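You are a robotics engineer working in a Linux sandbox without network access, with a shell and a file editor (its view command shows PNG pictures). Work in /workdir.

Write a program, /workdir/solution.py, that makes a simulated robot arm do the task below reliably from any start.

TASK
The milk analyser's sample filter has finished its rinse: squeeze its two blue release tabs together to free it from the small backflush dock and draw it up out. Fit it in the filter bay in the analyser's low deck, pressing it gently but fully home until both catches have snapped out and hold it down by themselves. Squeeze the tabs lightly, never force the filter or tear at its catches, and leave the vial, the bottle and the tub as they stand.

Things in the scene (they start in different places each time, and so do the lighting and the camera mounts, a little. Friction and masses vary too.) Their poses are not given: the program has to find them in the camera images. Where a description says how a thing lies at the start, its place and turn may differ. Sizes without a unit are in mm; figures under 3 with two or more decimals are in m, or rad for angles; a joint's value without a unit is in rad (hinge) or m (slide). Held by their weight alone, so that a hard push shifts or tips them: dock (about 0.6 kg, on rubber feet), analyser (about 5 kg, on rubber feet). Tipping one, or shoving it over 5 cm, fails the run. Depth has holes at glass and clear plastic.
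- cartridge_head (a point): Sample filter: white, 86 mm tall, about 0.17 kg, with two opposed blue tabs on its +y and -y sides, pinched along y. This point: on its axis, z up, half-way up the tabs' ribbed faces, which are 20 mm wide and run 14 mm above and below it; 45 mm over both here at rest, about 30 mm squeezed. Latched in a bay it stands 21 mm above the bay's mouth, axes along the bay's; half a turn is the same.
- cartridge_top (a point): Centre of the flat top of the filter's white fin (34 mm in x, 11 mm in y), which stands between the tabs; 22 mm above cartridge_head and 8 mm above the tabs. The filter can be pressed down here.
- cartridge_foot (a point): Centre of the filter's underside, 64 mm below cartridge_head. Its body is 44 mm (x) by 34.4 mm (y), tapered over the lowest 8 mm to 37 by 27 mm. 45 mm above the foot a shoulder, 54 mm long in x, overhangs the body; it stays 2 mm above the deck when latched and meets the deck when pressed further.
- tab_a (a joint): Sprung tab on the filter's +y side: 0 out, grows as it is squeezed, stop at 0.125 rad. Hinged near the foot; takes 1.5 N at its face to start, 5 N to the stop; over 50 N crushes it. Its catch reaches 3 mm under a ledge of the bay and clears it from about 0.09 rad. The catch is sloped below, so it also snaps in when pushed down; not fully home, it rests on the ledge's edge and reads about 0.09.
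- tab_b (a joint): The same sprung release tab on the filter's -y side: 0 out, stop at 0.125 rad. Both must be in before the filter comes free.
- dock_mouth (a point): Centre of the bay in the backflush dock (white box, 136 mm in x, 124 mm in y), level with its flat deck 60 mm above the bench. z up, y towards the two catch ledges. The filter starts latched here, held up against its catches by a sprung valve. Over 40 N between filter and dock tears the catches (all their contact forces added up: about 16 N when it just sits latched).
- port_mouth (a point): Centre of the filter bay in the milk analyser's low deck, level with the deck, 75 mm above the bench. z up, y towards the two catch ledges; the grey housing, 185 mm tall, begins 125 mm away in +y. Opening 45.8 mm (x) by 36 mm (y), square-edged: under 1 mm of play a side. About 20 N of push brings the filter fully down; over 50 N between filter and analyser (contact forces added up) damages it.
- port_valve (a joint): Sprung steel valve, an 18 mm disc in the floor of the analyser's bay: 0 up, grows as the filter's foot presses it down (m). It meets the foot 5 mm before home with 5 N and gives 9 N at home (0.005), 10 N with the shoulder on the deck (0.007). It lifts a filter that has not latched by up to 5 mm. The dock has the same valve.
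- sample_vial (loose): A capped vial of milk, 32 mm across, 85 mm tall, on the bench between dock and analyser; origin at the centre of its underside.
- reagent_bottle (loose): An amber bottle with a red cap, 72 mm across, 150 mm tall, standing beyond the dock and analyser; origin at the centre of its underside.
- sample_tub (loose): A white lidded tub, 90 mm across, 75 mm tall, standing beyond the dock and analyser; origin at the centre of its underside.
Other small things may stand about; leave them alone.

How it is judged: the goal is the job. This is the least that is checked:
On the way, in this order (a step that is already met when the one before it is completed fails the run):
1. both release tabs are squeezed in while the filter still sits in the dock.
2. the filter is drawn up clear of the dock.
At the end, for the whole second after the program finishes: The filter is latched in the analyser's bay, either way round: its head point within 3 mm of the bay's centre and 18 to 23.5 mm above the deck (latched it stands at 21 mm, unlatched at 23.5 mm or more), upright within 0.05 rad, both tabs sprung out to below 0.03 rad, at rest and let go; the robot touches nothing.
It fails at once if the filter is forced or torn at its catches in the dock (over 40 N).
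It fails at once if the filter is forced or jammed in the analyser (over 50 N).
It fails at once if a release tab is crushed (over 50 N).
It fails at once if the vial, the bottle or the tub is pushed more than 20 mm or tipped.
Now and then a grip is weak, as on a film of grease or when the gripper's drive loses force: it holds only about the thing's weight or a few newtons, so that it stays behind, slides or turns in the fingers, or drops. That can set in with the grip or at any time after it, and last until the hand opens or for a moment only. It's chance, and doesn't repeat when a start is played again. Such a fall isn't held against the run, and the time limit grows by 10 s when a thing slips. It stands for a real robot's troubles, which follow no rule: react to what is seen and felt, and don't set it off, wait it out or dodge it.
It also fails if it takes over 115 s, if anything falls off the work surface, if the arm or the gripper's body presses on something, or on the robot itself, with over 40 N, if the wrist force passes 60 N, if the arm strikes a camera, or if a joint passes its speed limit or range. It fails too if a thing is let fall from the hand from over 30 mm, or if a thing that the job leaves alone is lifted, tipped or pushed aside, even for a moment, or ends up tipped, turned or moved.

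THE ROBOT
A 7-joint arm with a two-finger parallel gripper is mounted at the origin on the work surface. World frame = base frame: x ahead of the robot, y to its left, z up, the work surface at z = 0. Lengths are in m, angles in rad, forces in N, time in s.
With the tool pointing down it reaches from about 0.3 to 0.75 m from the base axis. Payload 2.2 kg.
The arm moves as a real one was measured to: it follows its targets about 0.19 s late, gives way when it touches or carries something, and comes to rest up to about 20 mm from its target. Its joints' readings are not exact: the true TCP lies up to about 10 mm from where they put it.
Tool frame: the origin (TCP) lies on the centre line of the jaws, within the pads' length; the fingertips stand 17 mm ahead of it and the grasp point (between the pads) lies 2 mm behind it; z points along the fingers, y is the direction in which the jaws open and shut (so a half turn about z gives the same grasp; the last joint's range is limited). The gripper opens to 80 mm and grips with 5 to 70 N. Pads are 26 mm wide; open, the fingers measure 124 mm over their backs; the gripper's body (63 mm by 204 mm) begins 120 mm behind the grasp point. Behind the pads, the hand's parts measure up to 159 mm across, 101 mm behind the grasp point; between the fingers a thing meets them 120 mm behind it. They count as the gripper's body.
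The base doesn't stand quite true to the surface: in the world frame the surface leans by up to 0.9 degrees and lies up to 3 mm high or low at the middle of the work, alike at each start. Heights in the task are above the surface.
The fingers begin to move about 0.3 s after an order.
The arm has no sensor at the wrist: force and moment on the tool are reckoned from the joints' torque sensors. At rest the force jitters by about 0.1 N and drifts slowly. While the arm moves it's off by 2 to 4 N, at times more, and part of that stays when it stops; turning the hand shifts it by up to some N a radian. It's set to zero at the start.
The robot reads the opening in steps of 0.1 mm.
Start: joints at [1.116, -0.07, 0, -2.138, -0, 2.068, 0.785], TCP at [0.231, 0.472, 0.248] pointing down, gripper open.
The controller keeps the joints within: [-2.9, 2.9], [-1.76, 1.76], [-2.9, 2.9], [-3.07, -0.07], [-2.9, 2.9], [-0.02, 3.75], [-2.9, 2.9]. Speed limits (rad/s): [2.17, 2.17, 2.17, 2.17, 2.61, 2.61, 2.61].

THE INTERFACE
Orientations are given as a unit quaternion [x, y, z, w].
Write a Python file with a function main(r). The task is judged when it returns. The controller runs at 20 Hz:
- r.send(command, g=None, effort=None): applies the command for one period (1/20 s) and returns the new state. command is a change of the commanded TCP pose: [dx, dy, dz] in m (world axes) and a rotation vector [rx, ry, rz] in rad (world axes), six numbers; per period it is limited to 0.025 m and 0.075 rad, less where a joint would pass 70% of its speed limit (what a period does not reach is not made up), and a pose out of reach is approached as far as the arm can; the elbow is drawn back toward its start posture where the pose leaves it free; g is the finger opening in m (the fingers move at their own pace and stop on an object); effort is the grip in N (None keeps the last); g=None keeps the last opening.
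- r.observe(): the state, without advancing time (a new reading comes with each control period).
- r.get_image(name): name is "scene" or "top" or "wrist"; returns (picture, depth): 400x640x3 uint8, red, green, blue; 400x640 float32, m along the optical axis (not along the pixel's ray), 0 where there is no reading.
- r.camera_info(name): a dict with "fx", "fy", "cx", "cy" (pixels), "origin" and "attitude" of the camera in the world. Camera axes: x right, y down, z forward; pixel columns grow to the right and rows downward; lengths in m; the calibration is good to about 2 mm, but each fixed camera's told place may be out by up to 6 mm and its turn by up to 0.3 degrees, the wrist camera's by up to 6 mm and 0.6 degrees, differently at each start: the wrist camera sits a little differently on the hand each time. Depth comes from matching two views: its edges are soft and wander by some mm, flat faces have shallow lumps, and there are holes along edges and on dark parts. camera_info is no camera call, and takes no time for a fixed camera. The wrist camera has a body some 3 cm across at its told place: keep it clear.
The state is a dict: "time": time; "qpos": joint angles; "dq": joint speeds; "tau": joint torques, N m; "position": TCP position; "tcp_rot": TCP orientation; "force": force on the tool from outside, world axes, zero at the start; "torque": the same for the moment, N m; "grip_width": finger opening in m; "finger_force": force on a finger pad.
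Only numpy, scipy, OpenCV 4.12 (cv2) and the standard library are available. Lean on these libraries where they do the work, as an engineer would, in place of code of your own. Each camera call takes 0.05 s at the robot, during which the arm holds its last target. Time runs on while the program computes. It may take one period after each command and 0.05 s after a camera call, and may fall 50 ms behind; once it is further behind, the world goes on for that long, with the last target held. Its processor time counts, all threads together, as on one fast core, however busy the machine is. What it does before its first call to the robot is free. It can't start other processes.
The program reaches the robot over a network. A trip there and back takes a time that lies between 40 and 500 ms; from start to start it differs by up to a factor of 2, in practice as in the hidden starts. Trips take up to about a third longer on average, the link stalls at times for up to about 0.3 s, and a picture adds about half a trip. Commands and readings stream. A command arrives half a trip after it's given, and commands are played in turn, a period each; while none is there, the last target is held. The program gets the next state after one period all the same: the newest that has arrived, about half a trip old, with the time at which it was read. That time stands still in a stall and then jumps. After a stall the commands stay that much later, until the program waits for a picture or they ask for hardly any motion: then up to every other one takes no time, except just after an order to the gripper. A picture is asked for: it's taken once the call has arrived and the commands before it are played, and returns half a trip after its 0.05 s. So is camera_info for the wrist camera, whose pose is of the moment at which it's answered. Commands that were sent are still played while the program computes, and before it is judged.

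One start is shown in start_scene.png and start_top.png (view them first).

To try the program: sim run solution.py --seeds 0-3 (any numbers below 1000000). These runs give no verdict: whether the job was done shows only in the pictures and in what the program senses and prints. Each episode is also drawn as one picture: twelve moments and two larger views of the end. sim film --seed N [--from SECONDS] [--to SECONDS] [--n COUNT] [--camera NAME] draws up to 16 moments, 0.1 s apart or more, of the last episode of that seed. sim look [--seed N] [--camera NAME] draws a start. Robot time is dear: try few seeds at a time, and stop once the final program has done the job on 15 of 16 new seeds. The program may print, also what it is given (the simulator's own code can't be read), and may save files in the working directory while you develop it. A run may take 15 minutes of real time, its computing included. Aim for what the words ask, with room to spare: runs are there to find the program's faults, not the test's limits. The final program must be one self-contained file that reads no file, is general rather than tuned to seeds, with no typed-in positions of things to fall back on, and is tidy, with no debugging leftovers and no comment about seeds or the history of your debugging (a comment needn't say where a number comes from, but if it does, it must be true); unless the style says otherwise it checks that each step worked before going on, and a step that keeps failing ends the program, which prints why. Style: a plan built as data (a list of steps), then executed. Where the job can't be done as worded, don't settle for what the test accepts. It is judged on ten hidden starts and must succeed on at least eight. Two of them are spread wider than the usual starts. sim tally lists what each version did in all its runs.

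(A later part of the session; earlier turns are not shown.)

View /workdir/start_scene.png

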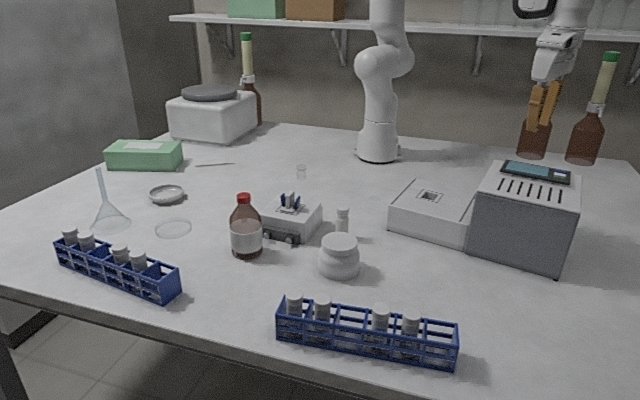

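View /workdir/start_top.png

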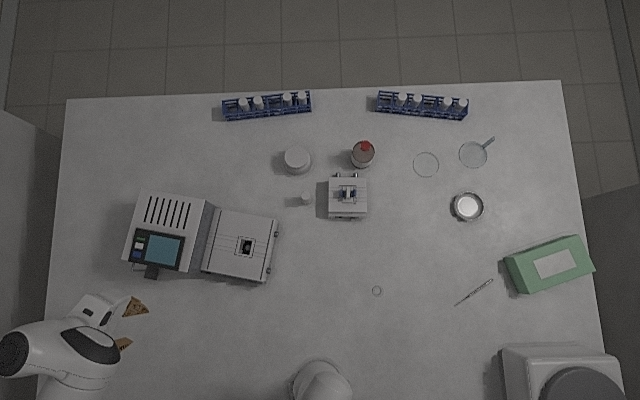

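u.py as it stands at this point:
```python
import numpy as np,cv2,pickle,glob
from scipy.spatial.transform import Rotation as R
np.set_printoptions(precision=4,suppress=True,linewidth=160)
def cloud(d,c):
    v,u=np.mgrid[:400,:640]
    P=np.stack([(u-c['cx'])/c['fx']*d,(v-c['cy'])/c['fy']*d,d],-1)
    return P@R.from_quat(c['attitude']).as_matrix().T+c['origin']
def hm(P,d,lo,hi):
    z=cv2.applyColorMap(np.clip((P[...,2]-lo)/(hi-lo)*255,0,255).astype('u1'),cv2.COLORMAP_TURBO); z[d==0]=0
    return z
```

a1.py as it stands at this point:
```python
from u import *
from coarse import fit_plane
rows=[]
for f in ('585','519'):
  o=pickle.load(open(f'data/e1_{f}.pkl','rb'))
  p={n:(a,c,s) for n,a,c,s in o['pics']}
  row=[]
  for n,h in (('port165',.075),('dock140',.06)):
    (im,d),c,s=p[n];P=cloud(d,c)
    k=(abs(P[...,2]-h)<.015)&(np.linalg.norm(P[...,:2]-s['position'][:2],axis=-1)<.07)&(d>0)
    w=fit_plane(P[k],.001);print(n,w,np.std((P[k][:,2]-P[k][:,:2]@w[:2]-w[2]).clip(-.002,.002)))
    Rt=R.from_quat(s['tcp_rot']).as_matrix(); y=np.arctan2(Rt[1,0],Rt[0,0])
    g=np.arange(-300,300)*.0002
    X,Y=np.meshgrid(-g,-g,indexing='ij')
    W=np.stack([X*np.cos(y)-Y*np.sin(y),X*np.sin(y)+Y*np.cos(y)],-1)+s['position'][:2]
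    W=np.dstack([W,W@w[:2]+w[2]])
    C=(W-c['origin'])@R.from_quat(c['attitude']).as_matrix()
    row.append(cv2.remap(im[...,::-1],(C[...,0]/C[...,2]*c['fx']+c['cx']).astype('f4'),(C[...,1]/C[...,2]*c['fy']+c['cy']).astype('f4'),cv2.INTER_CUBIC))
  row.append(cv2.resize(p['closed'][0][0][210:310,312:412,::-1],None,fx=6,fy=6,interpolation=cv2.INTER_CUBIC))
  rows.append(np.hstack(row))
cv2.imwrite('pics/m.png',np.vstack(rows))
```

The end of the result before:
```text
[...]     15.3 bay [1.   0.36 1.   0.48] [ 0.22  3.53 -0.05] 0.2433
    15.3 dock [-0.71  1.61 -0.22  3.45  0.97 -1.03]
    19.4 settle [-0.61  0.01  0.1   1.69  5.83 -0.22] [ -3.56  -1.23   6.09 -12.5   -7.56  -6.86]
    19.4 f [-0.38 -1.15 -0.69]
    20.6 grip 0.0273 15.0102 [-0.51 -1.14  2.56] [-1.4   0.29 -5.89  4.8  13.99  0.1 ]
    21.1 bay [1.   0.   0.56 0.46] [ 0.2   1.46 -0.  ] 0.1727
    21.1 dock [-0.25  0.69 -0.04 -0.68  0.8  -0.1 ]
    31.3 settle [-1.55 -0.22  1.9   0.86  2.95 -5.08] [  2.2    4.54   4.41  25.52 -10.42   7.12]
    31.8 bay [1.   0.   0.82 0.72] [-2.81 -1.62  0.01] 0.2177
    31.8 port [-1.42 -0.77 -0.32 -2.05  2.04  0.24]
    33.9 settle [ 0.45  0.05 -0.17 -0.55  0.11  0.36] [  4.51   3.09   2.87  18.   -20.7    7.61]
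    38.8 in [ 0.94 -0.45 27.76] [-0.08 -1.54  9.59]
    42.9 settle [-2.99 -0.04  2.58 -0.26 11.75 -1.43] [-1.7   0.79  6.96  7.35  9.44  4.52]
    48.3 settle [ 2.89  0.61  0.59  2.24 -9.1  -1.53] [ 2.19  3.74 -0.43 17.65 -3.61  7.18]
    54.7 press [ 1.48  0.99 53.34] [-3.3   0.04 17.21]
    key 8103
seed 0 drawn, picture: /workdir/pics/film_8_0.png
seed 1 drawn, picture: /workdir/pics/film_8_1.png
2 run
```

```bash
cd /workdir; cat > v.py <<'E'
from u import *
import sys
o=pickle.load(open(f'data/r_{sys.argv[1]}.pkl','rb'))
V=[v for v in o['views'] if not v[0] or v[0][0]=='wrist']
idx=[int(a) for a in sys.argv[2:]]
t=[]
for i in idx:
    _,im,d,c,cam,s=V[i];c=dict(c,origin=cam[:3],attitude=cam[3:]);P=cloud(d,c);z=s['position'][2]
    a=np.vstack([im[130:330,260:460,::-1],hm(P,d,z-.085,z+.03)[130:330,260:460]])
    a=cv2.resize(a,None,fx=2,fy=2,interpolation=cv2.INTER_CUBIC);cv2.putText(a,f"{i} {s['time']:.1f}",(5,20),0,.6,(0,255,0));t.append(a)
while len(t)%4:t.append(t[0]*0)
cv2.imwrite('pics/m.png',np.vstack([np.hstack(t[i:i+4]) for i in range(0,len(t),4)]))
E
python3 v.py 6727 3 4 5 7 8 9 10 11
cat > tr.py <<'E'
from u import *
import sys
np.set_printoptions(precision=1)
o=pickle.load(open(f'data/r_{sys.argv[1]}.pkl','rb'))
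for p,b,g,s in o['ticks'][::int(sys.argv[4])]:
    if float(sys.argv[2])<s['time']<float(sys.argv[3]): print(f"{s['time']:.2f}",p[:3]*1e3,(s['position']-p[:3])*1e3,(R.from_quat(s['tcp_rot'])*R.from_quat(p[3:]).inv()).as_rotvec()*1e3,b*1e3,s['force'],round(g*1e3),round(s['grip_width']*1e3,1),round(s['finger_force'],1))
E
python3 tr.py 8103 15 57 5
```

View /workdir/pics/m.png

View /workdir/pics/film_8_0.png

```text
15.52 [ 524.8 -279.8  118.9] [ 1.1 -0.5  3.5] [-1.1 -1.8 -3.4] [  4.4  -6.4  -0.7 -12.    3.1  -9.1] [-1.9  0.3 -0.1] 62 62.0 0.0
15.78 [ 524.5 -279.2  105.8] [ 1.3 -1.  16.5] [-2.3 -1.9 -2.8] [  3.9  -6.2  -0.7 -11.6   4.   -7.1] [-2.3  0.4 -0.5] 62 62.0 0.0
16.04 [ 524.2 -278.6   92.6] [ 0.3 -0.8 25.6] [-0.2  3.7 -2. ] [  3.5  -6.1  -0.7 -11.6   4.1  -5.4] [-2.5 -0.6  1.3] 62 62.0 0.0
16.24 [ 524.2 -278.4   88.1] [-0.5 -0.5 20.5] [ 2.9 10.6 -1.8] [  3.8  -6.3  -0.7 -13.1   1.8  -4.3] [-1.7  0.4  1.3] 62 62.0 0.0
16.52 [ 524.2 -278.4   88.1] [ 0.4 -1.   5.1] [ 3.8 13.6 -1.5] [  3.7  -6.2  -0.9 -13.5   1.   -4.1] [-2.   0.6  1.2] 62 62.0 0.0
16.78 [ 524.2 -278.4   88.1] [ 1.2 -1.2 -0.2] [ 3.5 12.7 -1. ] [  3.4  -5.6  -1.5 -15.6  -3.1  -3.4] [-2.4 -0.5  1.3] 62 62.0 0.0
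17.01 [ 524.2 -278.4   88.1] [ 1.8 -1.5 -0. ] [ 2.7 10.8 -0.5] [  2.7  -5.   -1.4 -17.4  -6.9  -2.9] [-2.8 -0.4  1.1] 62 62.0 0.0
17.25 [ 524.2 -278.4   88.1] [ 2.2 -1.4 -0.8] [1.  7.5 0.4] [  2.   -4.4  -1.3 -18.4 -10.1  -2.8] [-2.4  0.6  1.2] 62 62.0 0.0
17.50 [ 524.2 -278.4   88.1] [ 2.2 -1.2 -2.1] [-0.6  4.5  1.3] [  1.2  -3.8  -0.6 -18.5 -12.8  -3.3] [-1.5 -0.1  0.6] 62 62.0 0.0
17.79 [ 524.2 -278.4   88.1] [ 2.1 -0.9 -3.4] [-1.6  1.5  1.5] [  0.4  -3.2   0.2 -17.9 -14.5  -4.1] [-1.7  1.3  1. ] 62 62.0 0.0
18.04 [ 524.2 -278.4   88.1] [ 2.  -0.8 -4.1] [-1.8 -0.2  1.3] [ -0.4  -2.7   1.3 -17.  -14.9  -4.9] [-2.1  0.9  0.9] 62 62.0 0.0
18.29 [ 524.2 -278.4   88.1] [ 1.9 -0.8 -4.4] [-1.6 -0.9  1. ] [ -1.1  -2.3   2.5 -16.  -14.6  -5.6] [-1.5 -0.2  1.2] 62 62.0 0.0
18.51 [ 524.2 -278.4   88.1] [ 1.6 -0.7 -3.9] [-1.3 -1.5  0.7] [ -1.8  -1.9   3.7 -15.2 -14.   -6.1] [-2.3 -0.2  0.8] 62 62.0 0.0
18.77 [ 524.2 -278.4   88.1] [ 1.2 -0.5 -2.5] [-1.4 -3.1  0.5] [ -2.4  -1.5   4.7 -14.5 -12.8  -6.4] [-1.  -0.6 -0.7] 62 62.0 0.0
19.04 [ 524.2 -278.4   88.1] [ 0.8 -0.2 -1.3] [-1.5 -4.4  0.3] [ -3.   -1.3   5.5 -13.7 -10.9  -6.6] [-0.8 -1.6 -0.5] 62 62.0 0.0
19.28 [ 524.2 -278.4   88.1] [ 0.6 -0.1 -0.4] [-1.6 -5.4  0.3] [ -3.4  -1.2   6.  -12.9  -8.6  -6.8] [-0.5 -1.3 -0.5] 62 62.0 0.0
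19.54 [ 524.2 -278.4   88.1] [ 0.6 -0.   0.2] [-1.8 -6.3  0.2] [ -3.6  -1.2   6.1 -12.5  -7.6  -6.9] [-0.8 -1.5 -1. ] 0 62.0 0.0
19.72 [ 524.2 -278.4   88.1] [ 0.7 -0.1  0.5] [-1.8 -6.8  0.1] [ -3.6  -1.2   6.1 -12.5  -7.6  -6.9] [-1.5 -1.2 -0.8] 0 62.0 0.0
20.04 [ 524.2 -278.4   88.1] [ 0.7 -0.1  0.6] [-1.7 -7.  -0. ] [ -3.6  -1.2   6.1 -12.5  -7.6  -6.9] [-1.5 -1.6 -1. ] 0 59.8 0.0
20.28 [ 524.2 -278.4   88.1] [ 0.8 -0.1  0.8] [-1.7 -7.4 -0.1] [ -3.6  -1.2   6.1 -12.5  -7.6  -6.9] [-1.7 -1.4 -1.3] 0 37.3 3.5
20.54 [ 524.2 -278.4   88.1] [ 1.5 -0.2  5.9] [ -4.8 -14.1   0. ] [ -3.6  -1.2   6.1 -12.5  -7.6  -6.9] [-0.8 -1.   2.3] 0 27.3 15.0
21.17 [ 524.1 -278.4   88.9] [ 1.4 -0.3  5.1] [ -4.6 -14.2  -0.3] [ -3.6  -1.2   6.1 -12.5  -7.6  -6.9] [-0.6 -1.8  2.6] 0 27.3 15.0
21.46 [ 524.1 -278.4   93.2] [ 1.5 -0.4  0.9] [ -4.6 -14.2  -0.3] [ -3.6  -1.2   6.1 -12.5  -7.6  -6.9] [-0.7 -1.8  2.7] 0 27.3 15.0
21.70 [ 524.  -278.3  100.3] [ 1.6 -0.4 -6.1] [ -4.6 -14.3  -0.3] [ -3.6  -1.2   6.1 -12.5  -7.6  -6.9] [-0.9 -1.9  1.7] 0 27.3 15.0
21.94 [ 523.8 -278.3  109.3] [  1.9  -0.5 -15. ] [ -4.7 -14.6  -0.1] [ -3.6  -1.2   6.1 -12.5  -7.6  -6.9] [-1.2 -1.7 -0.5] 0 27.3 15.0
22.20 [ 523.6 -278.2  119.1] [  2.2  -0.6 -23.1] [ -5.2 -15.5   0.1] [ -3.6  -1.2   6.1 -12.5  -7.6  -6.9] [-1.7 -1.3 -2.8] 0 27.3 15.0
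22.45 [ 523.5 -278.1  128.9] [  1.8  -0.3 -24.3] [ -5.2 -16.7   0.2] [ -3.6  -1.2   6.1 -12.5  -7.6  -6.9] [-2.  -0.3 -3. ] 0 27.3 15.0
22.70 [ 523.3 -278.   137.6] [  1.1   0.4 -22.3] [ -5.2 -18.1   0.4] [ -3.6  -1.2   6.1 -12.5  -7.6  -6.9] [-0.6  0.1 -3.2] 0 27.3 15.0
22.96 [ 523.2 -277.9  144.2] [  0.2   0.3 -19.2] [ -6.3 -19.8   0.3] [ -3.6  -1.2   6.1 -12.5  -7.6  -6.9] [-1.3  0.6 -2. ] 0 27.3 15.0
23.22 [ 523.1 -277.9  147.8] [ -0.7   1.5 -14.1] [ -4.6 -18.3   0.8] [ -3.6  -1.2   6.1 -12.5  -7.6  -6.9] [ 0.3 -0.5 -3. ] 0 27.3 15.0
23.45 [ 523.1 -277.9  158.9] [ -0.9   1.8 -19.1] [ -4.3 -18.5   0.9] [ -3.6  -1.2   6.1 -12.5  -7.6  -6.9] [-1.   0.7 -2.6] 0 27.3 15.0
23.72 [ 523.1 -277.9  192.9] [ -1.    1.8 -49.3] [ -3.9 -18.4   0.9] [ -3.6  -1.2   6.1 -12.5  -7.6  -6.9] [-1.1  0.1 -2.9] 0 27.3 15.0
23.97 [ 523.1 -277.9  198.1] [ -0.4   1.7 -37.1] [ -1.2 -14.5   1.4] [ -3.6  -1.2   6.1 -12.5  -7.6  -6.9] [-1.4  0.6 -3.3] 0 27.3 15.0
24.21 [ 523.1 -277.9  198.1] [ 0.5  1.5 -6.9] [ -2.9 -20.8   1.5] [ -3.6  -1.2   6.1 -12.5  -7.6  -6.9] [-1.1  0.2 -2.9] 0 27.3 15.0
24.89 [ 523.2 -272.8  198.2] [-1.  -3.  -0.9] [ -3.2 -20.3   6.7] [ -3.6  -1.2   6.1 -12.5  -7.6  -6.9] [-1.3  0.3 -2.6] 0 27.3 15.0
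25.13 [ 523.9 -243.9  198.5] [ -1.6 -31.8  -1.1] [ -5.3 -19.7  35.8] [ -3.6  -1.2   6.1 -12.5  -7.6  -6.9] [-1.1  0.3 -2.5] 0 27.3 15.0
25.38 [ 525.  -194.8  198.9] [ -0.1 -74.7  -2. ] [ -6.5 -17.8  75.3] [ -3.6  -1.2   6.1 -12.5  -7.6  -6.9] [-2.4 -1.8 -2.1] 0 27.3 15.0
25.62 [ 526.4 -131.4  199.6] [   1.4 -114.3   -4.9] [ -2.7 -10.6 111.1] [ -3.6  -1.2   6.1 -12.5  -7.6  -6.9] [-2.  -2.7 -2.7] 0 27.3 15.0
25.88 [528.  -59.7 200.3] [   2.3 -129.    -4.3] [  1.5  -1.5 133.5] [ -3.6  -1.2   6.1 -12.5  -7.6  -6.9] [-3.  -0.9 -2.2] 0 27.3 15.0
26.12 [529.7  14.4 201. ] [   0.3 -140.4   -2.8] [  0.7   6.7 151.6] [ -3.6  -1.2   6.1 -12.5  -7.6  -6.9] [-3.2 -1.3 -2.4] 0 27.3 15.0
26.32 [531.3  84.9 201.7] [  -2.6 -153.    -2.2] [ -3.7  13.1 167.7] [ -3.6  -1.2   6.1 -12.5  -7.6  -6.9] [-1.1  0.4 -1.8] 0 27.3 15.0
26.63 [532.6 145.9 202.3] [  -5.8 -120.2   -1.6] [ -8.   16.3 136.5] [ -3.6  -1.2   6.1 -12.5  -7.6  -6.9] [-2.4 -0.4 -1.5] 0 27.3 15.0
26.80 [533.7 191.5 202.7] [ -11.  -119.1   -2. ] [ -9.6  17.8 133.7] [ -3.6  -1.2   6.1 -12.5  -7.6  -6.9] [-1.9 -1.3 -1.6] 0 27.3 15.0
27.12 [534.2 215.6 203. ] [-16.1 -68.4   2.6] [-12.2   4.9  77. ] [ -3.6  -1.2   6.1 -12.5  -7.6  -6.9] [-2.9  0.3 -1. ] 0 27.3 15.0
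27.39 [534.3 217.9 199.3] [-13.6 -29.3   5.6] [-8.9 -0.9 32.1] [ -2.4  -0.1   6.1 -10.6  -7.8 -10.3] [-3.1  0.1 -2.1] 0 27.3 15.0
27.62 [534.3 217.9 183. ] [-11.5  -5.3  20.8] [-4.8 -3.7  9.8] [ -0.4   1.8   6.1  -7.9  -6.5 -14. ] [-3.1 -0.3 -1.5] 0 27.3 15.0
27.89 [534.3 217.9 166.7] [-10.4  -0.   33.7] [-3.8  0.7 -0.9] [  1.5   2.1   6.1  -6.   -4.8 -16.2] [-2.1  1.1 -2.3] 0 27.3 15.0
28.11 [534.3 217.9 163. ] [-10.6  -1.4  26.4] [-6.9 13.7 -6.4] [  2.7   2.2   6.1  -4.6  -5.4 -15.7] [-2.7  0.6 -0.7] 0 27.3 15.0
28.35 [534.3 217.9 163. ] [-7.4  0.3  9.5] [-4.7 19.5 -8.8] [  3.5   2.2   5.3  -3.6  -7.4 -14.4] [-2.3 -0.1 -0.3] 0 27.3 15.0
28.62 [534.3 217.9 163. ] [-5.5  0.2  1.1] [ -4.6  21.4 -10.5] [  5.1   2.    4.3  -1.4 -13.  -11.1] [-2.8  0.5 -1.8] 0 27.3 15.0
28.88 [534.3 217.9 163. ] [-4.4  0.4  1.2] [ -5.8  17.1 -10.4] [  6.5   1.8   3.7   1.  -18.5  -7.6] [-3.4  1.1 -2. ] 0 27.3 15.0
29.12 [534.3 217.9 163. ] [-2.2  0.1  1.5] [ -5.6  10.5 -11.5] [  7.5   1.7   3.1   3.5 -22.8  -4. ] [-2.4  1.9 -2.3] 0 27.3 15.0
29.38 [534.3 217.9 163. ] [-0.   0.   1.6] [ -5.1   3.7 -12.6] [  8.1   1.7   2.4   6.  -25.7  -0.2] [-4.3  0.4 -1.2] 0 27.3 15.0
29.64 [534.3 217.9 163. ] [ 1.8 -0.1  1. ] [ -4.8  -1.4 -13.4] [  7.7   1.7   1.8   8.4 -26.7   3.8] [-3.5  0.2 -0.8] 0 27.3 15.0
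29.88 [534.3 217.9 163. ] [ 2.7 -0.3  0.3] [ -5.   -5.  -12.2] [  6.9   1.7   1.3  10.8 -25.1   7.8] [-3.9  0.  -1.9] 0 27.3 15.0
30.14 [534.3 217.9 163. ] [ 2.9 -0.9 -0.7] [-6.2 -7.2 -7.1] [  6.    2.    1.4  13.2 -22.4  11.3] [-4.3  0.6 -1.1] 0 27.3 15.0
30.38 [534.3 217.9 163. ] [ 2.6 -1.5 -1.4] [-7.9 -7.1 -1.8] [  5.1   2.6   1.9  16.  -19.6  13.6] [-3.3  1.9 -1.2] 0 27.3 15.0
30.62 [534.3 217.9 163. ] [ 2.5 -1.9 -1.7] [-9.2 -6.9  3.1] [  4.2   3.3   2.6  19.1 -16.8  13.4] [-2.7  2.  -1.6] 0 27.3 15.0
30.82 [534.3 217.9 163. ] [ 2.3 -1.4 -1.8] [-7.3 -5.9  5.5] [  3.4   4.    3.3  22.2 -14.1  11.3] [-2.   1.6 -1.4] 0 27.3 15.0
31.12 [534.3 217.9 163. ] [ 1.8 -0.3 -1.9] [-3.  -3.9  6. ] [  2.6   4.5   4.   24.8 -11.6   8.7] [-2.8  0.4 -1.6] 0 27.3 15.0
31.85 [534.  217.8 161.7] [ 1.2  1.6 -0.7] [ 4.9 -0.9  0.3] [  2.    4.3   4.4  24.6 -10.3   7. ] [-4.  -0.1 -1.6] 0 27.3 15.0
32.13 [533.2 217.3 156.7] [2.1 2.  4.3] [ 6.7 -2.5 -0.2] [  1.4   3.6   4.4  22.3 -10.1   6.9] [-4.1 -0.1 -1.7] 0 27.3 15.0
32.34 [533.2 217.3 156.7] [1.5 1.6 3.6] [ 5.7 -1.3 -0.3] [  1.4   3.6   4.4  22.3 -10.1   6.9] [-3.6  0.9 -1.5] 0 27.3 15.0
32.61 [533.2 217.3 156.7] [-1.3  0.4  0.7] [ 2.4  4.4 -0. ] [  1.5   3.2   4.1  20.4 -11.2   7. ] [-3.4 -0.  -1.1] 0 27.3 15.0
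32.86 [533.2 217.3 156.7] [-1.4  0.2  0.6] [ 1.5  4.5 -0.1] [  2.2   3.    3.7  19.3 -13.5   7. ] [-3.2  0.2 -0.9] 0 27.3 15.0
33.08 [533.2 217.3 156.7] [-1.4  0.   0.5] [ 0.8  4.4 -0.2] [  2.8   2.9   3.4  18.6 -15.8   7.1] [-3.5  0.2 -0.6] 0 27.3 15.0
33.38 [533.2 217.3 156.7] [-1.3 -0.2  0.4] [ 0.1  4.  -0.3] [  3.4   2.9   3.2  18.3 -18.1   7.2] [-3.5 -0.1 -0.7] 0 27.3 15.0
33.59 [533.2 217.3 156.7] [-1.  -0.1  0.3] [ 0.2  2.4 -0.4] [  4.    3.    3.   18.2 -19.9   7.4] [-4.2  0.3 -1.1] 0 27.3 15.0
33.85 [533.2 217.3 156.7] [-0.5 -0.1  0.2] [ 0.5  0.3 -0.4] [  4.5   3.1   2.9  18.1 -20.7   7.6] [-3.8  0.5 -1.6] 0 27.3 15.0
34.59 [533.2 217.4 154.7] [0.1 0.  2.2] [ 0.5 -2.4 -0.3] [  4.5   3.1   2.9  17.8 -19.7   7.8] [-3.6 -0.1 -1. ] 0 27.3 15.0
34.83 [533.4 217.4 149.1] [-0.1 -0.1  7.8] [ 0.4 -2.4 -0.4] [  4.4   3.1   2.9  17.5 -18.3   7.9] [-3.2 -0.1 -1.1] 0 27.3 15.0
35.05 [533.5 217.5 143.8] [-0.5 -0.3 11.5] [ 0.2 -2.3 -0.4] [  4.4   3.1   2.9  17.3 -17.    8.2] [-3.3  0.2 -0.4] 0 27.3 15.0
35.33 [533.5 217.5 142.5] [-0.8 -0.4  6.6] [-0.3 -0.8 -0.4] [  4.6   3.2   2.9  17.3 -16.3   8.3] [-2.8 -0.  -0.7] 0 27.3 15.0
35.58 [533.6 217.5 140.9] [-0.6 -0.3  3.7] [-0.8  0.7 -0.5] [  4.6   3.2   2.9  17.3 -16.3   8.3] [-3.7 -0.4 -1. ] 0 27.3 15.0
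35.83 [533.7 217.5 137.6] [-0.4 -0.8  5.5] [-1.4  1.4 -0.7] [  4.6   3.2   2.9  17.3 -16.3   8.3] [-3.5  0.9 -0.2] 0 27.3 15.0
36.08 [533.8 217.6 133.2] [-0.5 -0.9  8.8] [-1.6  1.1 -0.5] [  4.6   3.2   2.9  17.3 -16.3   8.3] [-3.7  0.6 -0.3] 0 27.3 15.0
36.35 [533.9 217.6 127.9] [-0.5 -0.9 10.6] [-1.6  1.  -0.3] [  4.6   3.2   2.9  17.3 -16.3   8.3] [-2.9  0.4 -0.3] 0 27.3 15.0
36.58 [534.1 217.7 122. ] [-0.6 -0.9 12.4] [-1.5  1.1 -0.2] [  4.6   3.2   2.9  17.3 -16.3   8.3] [-2.3 -0.2 -1.7] 0 27.3 15.0
36.85 [534.3 217.8 115.8] [-0.6 -0.9 12.7] [-1.4  1.1 -0.1] [  4.6   3.2   2.9  17.3 -16.3   8.3] [-3.7 -0.5 -0.6] 0 27.3 15.0
37.08 [534.4 217.8 109.8] [-0.7 -0.9 13.2] [-1.3  1.2 -0. ] [  4.6   3.2   2.9  17.3 -16.3   8.3] [-3.6  0.1  0.3] 0 27.3 15.0
37.32 [534.6 217.9 104.2] [-0.7 -0.8 13.1] [-1.2  1.3  0.1] [  4.6   3.2   2.9  17.3 -16.3   8.3] [-2.6  0.2 -0.5] 0 27.3 15.0
37.59 [534.7 217.9  99.4] [ 0.1 -0.6 14. ] [-0.2 -1.   0.1] [  4.6   3.2   2.9  17.3 -16.3   8.3] [-4.4 -0.1  3.2] 0 27.3 15.0
37.83 [534.8 218.   95.6] [ 0.2 -0.7 17.4] [ 0.3 -2.6  0.3] [  4.6   3.2   2.9  17.3 -16.3   8.3] [-4.4 -0.1  3.9] 0 27.3 15.0
38.09 [534.9 218.   93.3] [ 0.4 -0.7 17.5] [ 1.1 -4.7  0.4] [  4.6   3.2   2.9  17.3 -16.3   8.3] [-4.1 -0.5  5.6] 0 27.3 15.0
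38.33 [534.9 218.   92.7] [ 0.5 -0.7 16.7] [ 1.3 -5.4  0.5] [  4.6   3.2   2.9  17.3 -16.3   8.3] [-3.5 -1.4  6.6] 0 27.3 15.0
38.58 [534.9 218.   92.7] [ 0.5 -0.6 15.9] [ 1.5 -6.   0.6] [  4.6   3.2   2.9  17.3 -16.3   8.3] [-4.2 -1.3  7.3] 0 27.3 15.0
38.80 [534.9 218.   92.7] [ 0.5 -0.6 15.8] [ 1.4 -6.2  0.7] [  4.6   3.2   2.9  17.3 -16.3   8.3] [-3.9 -1.1  8.1] 0 27.3 15.0
39.69 [534.9 218.   92.7] [ 0.5 -0.6 15.8] [ 1.2 -6.3  0.8] [  4.6   3.2   2.9  17.3 -16.3   8.3] [-3.9 -1.   8. ] 62 27.3 15.0
39.85 [534.9 218.   92.7] [ 0.5 -0.6 15.8] [ 1.2 -6.3  0.8] [  4.6   3.2   2.9  17.3 -16.3   8.3] [-4.  -0.9  7.9] 62 27.3 15.0
40.20 [534.9 218.   92.7] [ 0.8 -0.9 12.2] [ 1.4 -6.8  0.5] [  4.6   3.2   2.9  17.3 -16.3   8.3] [-3.8  0.4  1.8] 62 43.8 0.0
40.44 [534.9 218.   92.7] [ 0.1 -0.2  2.9] [ 0.1 -2.4  1.8] [  4.6   3.2   2.9  17.3 -16.3   8.3] [-3.1  1.   1.2] 62 61.5 0.0
40.68 [534.9 218.   92.7] [ 0.2 -0.1  2.5] [ 0.3 -2.6  1.9] [  4.6   3.2   2.9  17.3 -16.3   8.3] [-2.5  0.6  1.7] 62 62.0 0.0
40.95 [534.6 217.9 103.5] [ 0.5 -0.  -8.3] [ 0.3 -2.8  1.9] [  4.6   3.2   2.9  17.3 -16.3   8.3] [-2.4  0.5  1.4] 62 62.0 0.0
41.17 [534.  217.6 126.7] [  1.2   0.2 -31.5] [ 0.3 -2.8  1.9] [  4.6   3.2   2.9  17.3 -16.3   8.3] [-2.3  0.6  1.4] 62 62.0 0.0
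41.43 [533.4 217.4 148.5] [  5.1   1.7 -47.7] [  4.1 -12.7   1.8] [  4.6   3.2   2.9  17.3 -16.3   8.3] [-4.3  0.3 -0.5] 62 62.0 0.0
41.70 [533.2 217.4 155.7] [  8.8   2.9 -30.6] [  8.4 -26.4   1.6] [  4.6   3.2   2.9  17.3 -16.3   8.3] [-3.3  0.3 -1.6] 62 62.0 0.0
41.94 [533.2 217.4 155.7] [ 8.1  2.5 -9.1] [  8.5 -30.    1.8] [  4.2   3.1   3.2  16.7 -14.9   8.1] [-2.5  1.3 -0.9] 62 62.0 0.0
42.20 [533.2 217.4 155.7] [ 7.3  2.1 -2.6] [  8.4 -30.6   1.9] [ 2.3  2.3  4.3 13.6 -7.4  7.1] [-3.1  0.1 -0.7] 62 62.0 0.0
42.44 [533.2 217.4 155.7] [ 5.8  1.4 -3.2] [  6.  -25.2   1.7] [ 0.6  1.5  5.2 10.7 -0.2  6.1] [-2.8  0.4 -0.2] 62 62.0 0.0
42.64 [533.2 217.4 155.7] [ 4.3  0.7 -3.3] [  3.4 -19.    1.6] [-0.8  1.   6.2  8.3  5.8  5.2] [-3.1  1.1 -0.2] 62 62.0 0.0
43.35 [533.2 217.4 155.7] [ 1.4 -0.7 -1. ] [-3.2 -3.7  1.4] [-1.7  0.8  7.   7.4  9.4  4.5] [-2.9  1.1 -0.6] 0 62.0 0.0
43.61 [533.2 217.4 155.7] [ 1.3 -0.7 -0.9] [-3.4 -3.4  1.4] [-1.7  0.8  7.   7.4  9.4  4.5] [-2.3  1.1 -1. ] 0 62.0 0.0
43.88 [533.2 217.4 155.7] [ 1.3 -0.7 -0.9] [-3.4 -3.4  1.4] [-1.7  0.8  7.   7.4  9.4  4.5] [-2.2  0.9 -1. ] 0 62.0 0.0
44.13 [533.2 217.4 155.7] [ 1.3 -0.7 -0.9] [-3.4 -3.4  1.4] [-1.7  0.8  7.   7.4  9.4  4.5] [-2.3  0.8 -1. ] 0 42.2 0.0
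44.37 [533.2 217.4 155.7] [ 1.3 -0.7 -0.9] [-3.4 -3.4  1.4] [-1.7  0.8  7.   7.4  9.4  4.5] [-2.2  0.8 -1.1] 0 18.9 0.0
44.63 [533.2 217.4 155.7] [ 1.3 -0.7 -0.9] [-3.4 -3.4  1.4] [-1.7  0.8  7.   7.4  9.4  4.5] [-2.2  0.8 -1.2] 0 0.4 0.0
44.88 [533.2 217.4 155. ] [ 1.3 -0.7 -0.3] [-3.5 -3.4  1.4] [-1.8  0.9  7.   7.7  9.8  4.4] [-2.3  0.7 -1.2] 0 0.4 0.0
45.13 [533.4 217.4 149.7] [ 1.1 -0.8  5.1] [-3.5 -3.4  1.4] [-2.3  1.2  7.   9.3 11.3  3.7] [-2.2  0.6 -1.2] 0 0.4 0.0
45.33 [533.4 217.4 149.7] [ 1.1 -0.7  5. ] [-3.3 -3.3  1.3] [-2.4  1.3  7.   9.6 11.7  3.6] [-2.   0.7 -1.2] 0 0.4 0.0
45.63 [533.4 217.4 149.7] [ 1.  -0.4  5.1] [-2.2 -2.9  0.4] [-3.   1.6  5.9 11.1 13.4  3.1] [-2.   0.5 -1.4] 0 0.4 0.0
45.88 [533.4 217.4 149.7] [ 0.9 -0.2  5.1] [-1.3 -2.5 -0.4] [-3.5  1.8  4.5 12.2 14.9  3. ] [-2.4  0.2 -1. ] 0 0.4 0.0
46.13 [533.4 217.4 149.7] [0.5 0.1 4.8] [ 0.1 -1.4 -1.7] [-3.9  1.8  3.2 12.6 16.1  3.5] [-3.1  0.7 -1. ] 0 0.4 0.0
46.38 [533.4 217.4 149.7] [-0.5  0.   4. ] [ 0.5  0.9 -2.6] [-4.   1.8  1.9 12.5 16.5  4.6] [-2.8 -0.6  0.7] 0 0.4 0.0
46.64 [533.4 217.4 149.7] [-1.4 -0.2  3.1] [ 0.2  3.  -3. ] [-3.6  1.8  0.9 12.2 15.5  6.2] [-2.9 -0.7  0.3] 0 0.4 0.0
46.88 [533.4 217.4 149.7] [-2.  -0.4  2.2] [-0.4  4.6 -2.7] [-2.9  1.9 -0.  12.2 13.6  7.9] [-1.8  0.4  0.7] 0 0.4 0.0
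47.13 [533.4 217.4 149.7] [-2.3 -0.5  1.1] [-1.1  6.3 -1.4] [-2.1  2.2 -0.8 12.6 11.1  9.1] [-2.5  0.3  1.1] 0 0.4 0.0
47.38 [533.4 217.4 149.7] [-2.6 -0.6  0.3] [-1.6  7.6 -0.1] [-1.3  2.4 -1.2 13.3  8.3  9.6] [-3.1 -0.   0.2] 0 0.4 0.0
47.62 [533.4 217.4 149.7] [-2.8 -0.6 -0.2] [-2.   8.5  1. ] [-0.4  2.8 -1.2 14.3  5.3  9.4] [-2.6 -0.4  0.9] 0 0.4 0.0
47.88 [533.4 217.4 149.7] [-2.9 -0.6 -0.6] [-2.2  9.1  1.5] [ 0.5  3.1 -1.  15.4  2.2  8.7] [-2.2  0.1  1.3] 0 0.4 0.0
48.11 [533.4 217.4 149.7] [-2.9 -0.6 -0.6] [-2.2  9.1  1.5] [ 1.4  3.5 -0.7 16.7 -1.   7.8] [-2.   0.1  1.4] 0 0.4 0.0
48.88 [533.4 217.4 149.7] [-2.7 -0.5 -0.5] [-2.   8.5  1.5] [ 2.4  3.8 -0.4 17.9 -4.2  7. ] [-1.9  0.   1.6] 0 0.4 0.0
49.11 [533.4 217.4 149.1] [-2.7 -0.5  0. ] [-1.9  8.4  1.5] [ 3.3  4.1 -0.4 19.  -7.3  6.2] [-1.8 -0.2  1.7] 0 0.4 0.0
49.39 [533.4 217.4 148. ] [-2.2 -0.3  1.4] [-1.2  6.5  1.5] [  4.1   4.4  -0.4  20.  -10.4   5.3] [-2.2 -0.8  0.3] 0 0.4 0.0
49.63 [533.4 217.5 146.2] [-1.2  0.1  3.3] [0.2 3.2 1.5] [  4.8   4.4  -0.4  20.3 -12.8   4.5] [-2.6 -0.3  1.1] 0 0.4 0.0
49.88 [533.5 217.5 143.9] [-0.3  0.4  4.6] [1.2 0.8 1.4] [  5.2   4.3  -0.4  20.  -13.9   3.7] [-2.9 -1.2  1.3] 0 0.4 0.0
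50.11 [533.6 217.5 141.2] [0.4 0.6 5.9] [ 1.9 -0.6  1.2] [  5.2   4.   -0.4  19.2 -14.    3. ] [-3.9 -0.4  1.8] 0 0.4 0.0
50.37 [533.7 217.5 138.1] [1.1 0.7 6.9] [ 2.2 -1.5  0.9] [  4.7   3.7  -0.4  18.  -13.4   2.4] [-3.7  0.5  2.2] 0 0.4 0.0
50.61 [533.8 217.6 134.7] [1.8 0.9 8.6] [ 2.8 -2.6  0.8] [  4.    3.2  -0.4  16.7 -12.4   2. ] [-3.  -0.9  4. ] 0 0.4 0.5
50.88 [533.9 217.6 131.1] [ 1.8  1.  11.3] [ 3.1 -3.4  0.9] [  3.3   2.7  -0.4  15.1 -10.8   1.5] [-3.1 -0.8  5.3] 0 0.4 1.5
51.14 [534.  217.6 127.4] [ 1.8  1.1 14.8] [ 3.5 -4.3  1.1] [ 2.5  2.1 -0.4 13.3 -8.7  1. ] [-3.3 -0.4  7. ] 0 0.4 2.6
51.38 [534.1 217.7 123.7] [ 1.9  0.9 18. ] [ 4.2 -6.2  0.7] [ 1.8  1.5 -0.4 11.2 -6.3  0.4] [-3.7 -0.1  7.1] 0 0.4 2.9
51.63 [534.2 217.7 120. ] [ 1.8  0.8 20.4] [ 4.6 -7.4  0.5] [ 1.   1.  -0.4  9.  -3.6  0.1] [-3.5  0.2  7.8] 0 0.4 3.4
51.87 [534.2 217.8 116.4] [ 1.7  0.7 22.5] [ 4.6 -7.3  0.5] [ 0.3  0.6 -0.4  6.6 -0.7 -0.2] [-3.4  0.5  9.4] 0 0.4 4.0
52.12 [534.3 217.8 112.9] [ 1.2  0.7 23.2] [ 4.  -5.7  0.8] [-0.4  0.2 -0.4  4.3  2.1 -0.5] [-3.  -0.1  8.7] 0 0.4 3.7
52.34 [534.4 217.8 109.8] [ 1.1  0.8 24.8] [ 3.7 -4.9  1. ] [-1.1 -0.3 -0.4  2.3  4.5 -1. ] [-4.2 -0.7 12.2] 0 0.4 5.8
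52.62 [534.5 217.8 107. ] [ 1.   0.7 27.6] [ 3.6 -4.9  1. ] [-1.6 -0.7 -0.4  0.3  6.9 -1.5] [-4.1 -0.2 12.9] 0 0.4 5.9
52.87 [534.6 217.9 104.6] [ 0.8  0.7 29.8] [ 3.4 -4.7  1. ] [-2.2 -1.1 -0.4 -1.7  9.2 -2.1] [-4.4  0.  14.3] 0 0.4 6.6
53.13 [534.6 217.9 102.7] [ 0.7  0.7 31.6] [ 3.3 -4.5  1.1] [-2.7 -1.6 -0.4 -3.6 11.6 -2.7] [-4.7 -0.  15.5] 0 0.4 7.2
53.37 [534.6 217.9 101.4] [ 0.7  0.7 32.8] [ 3.2 -4.4  1.1] [-3.1 -1.9 -0.4 -5.4 13.9 -3.3] [-4.9  0.1 16.7] 0 0.4 7.7
53.62 [534.7 217.9 100.8] [ 0.6  0.6 33.4] [ 3.1 -4.3  1.2] [-3.5 -2.3 -0.4 -7.1 16.1 -3.9] [-5.   0.2 17.6] 0 0.4 8.2
53.84 [534.7 217.9 100.7] [ 0.6  0.6 33.4] [ 3.  -4.2  1.2] [-3.6 -2.4 -0.4 -7.5 16.6 -4.1] [-5.2  0.1 18.3] 0 0.4 8.5
54.14 [534.7 217.9 100.7] [ 0.6  0.6 33.4] [ 2.9 -4.2  1.2] [-3.6 -2.4 -0.4 -7.5 16.6 -4.1] [-5.3  0.1 18.8] 0 0.4 8.7
54.38 [534.7 217.9 100.7] [ 0.6  0.6 33.4] [ 2.9 -4.2  1.2] [-3.6 -2.4 -0.4 -7.5 16.6 -4.1] [-5.3  0.1 18.7] 0 0.4 8.8
54.64 [534.7 217.9 100.7] [ 0.6  0.6 33.4] [ 2.9 -4.2  1.2] [-3.6 -2.4 -0.4 -7.5 16.6 -4.1] [-5.2  0.1 18.8] 0 0.4 8.8
54.88 [534.5 217.8 107.5] [ 0.8  0.7 26.6] [ 2.9 -4.2  1.2] [-3.6 -2.4 -0.4 -7.5 16.6 -4.1] [-5.2  0.1 18.7] 0 0.4 8.8
55.14 [533.9 217.6 128.3] [1.3 0.9 5.7] [ 2.9 -4.2  1.2] [-3.6 -2.4 -0.4 -7.5 16.6 -4.1] [-5.2  0.3 18.6] 0 0.4 8.8
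55.38 [533.3 217.4 151.6] [  2.1   1.2 -17.2] [ 3.2 -4.8  1.2] [-3.6 -2.4 -0.4 -7.5 16.6 -4.1] [-5.4  0.1 14.5] 0 0.4 6.8
55.64 [532.9 217.3 165.2] [  2.7   1.2 -27.8] [ 3.1 -5.1  0.9] [-3.6 -2.4 -0.4 -7.5 16.6 -4.1] [-3.   1.9  2.7] 0 0.4 1.0
55.88 [532.9 217.3 165.7] [ -1.2  -1.  -22.6] [-3.5 10.3 -0. ] [-3.6 -2.4 -0.4 -7.5 16.6 -4.1] [-3.7  0.8 -1.5] 80 0.4 0.0
56.12 [532.9 217.3 165.7] [-1.  -1.1 -8.9] [-3.4  8.8 -0.2] [-3.6 -2.4 -0.4 -7.5 16.6 -4.1] [-2.7  1.8 -1. ] 80 0.4 0.0
56.39 [532.9 217.3 165.7] [-1.5 -1.3 -6.2] [-3.3  8.4 -0.2] [-3.6 -2.4 -0.4 -7.5 16.6 -4.1] [-2.9  0.8 -0.5] 80 6.6 0.0
56.62 [532.9 217.3 165.7] [-1.5 -1.4 -6.3] [-3.4  8.7 -0.2] [-3.6 -2.4 -0.4 -7.5 16.6 -4.1] [-2.5  0.5 -0.6] 80 29.4 0.0
56.89 [532.9 217.3 165.7] [-1.5 -1.4 -6.3] [-3.4  8.7 -0.2] [-3.6 -2.4 -0.4 -7.5 16.6 -4.1] [-2.6  0.5 -0.5] 80 56.1 0.0
```

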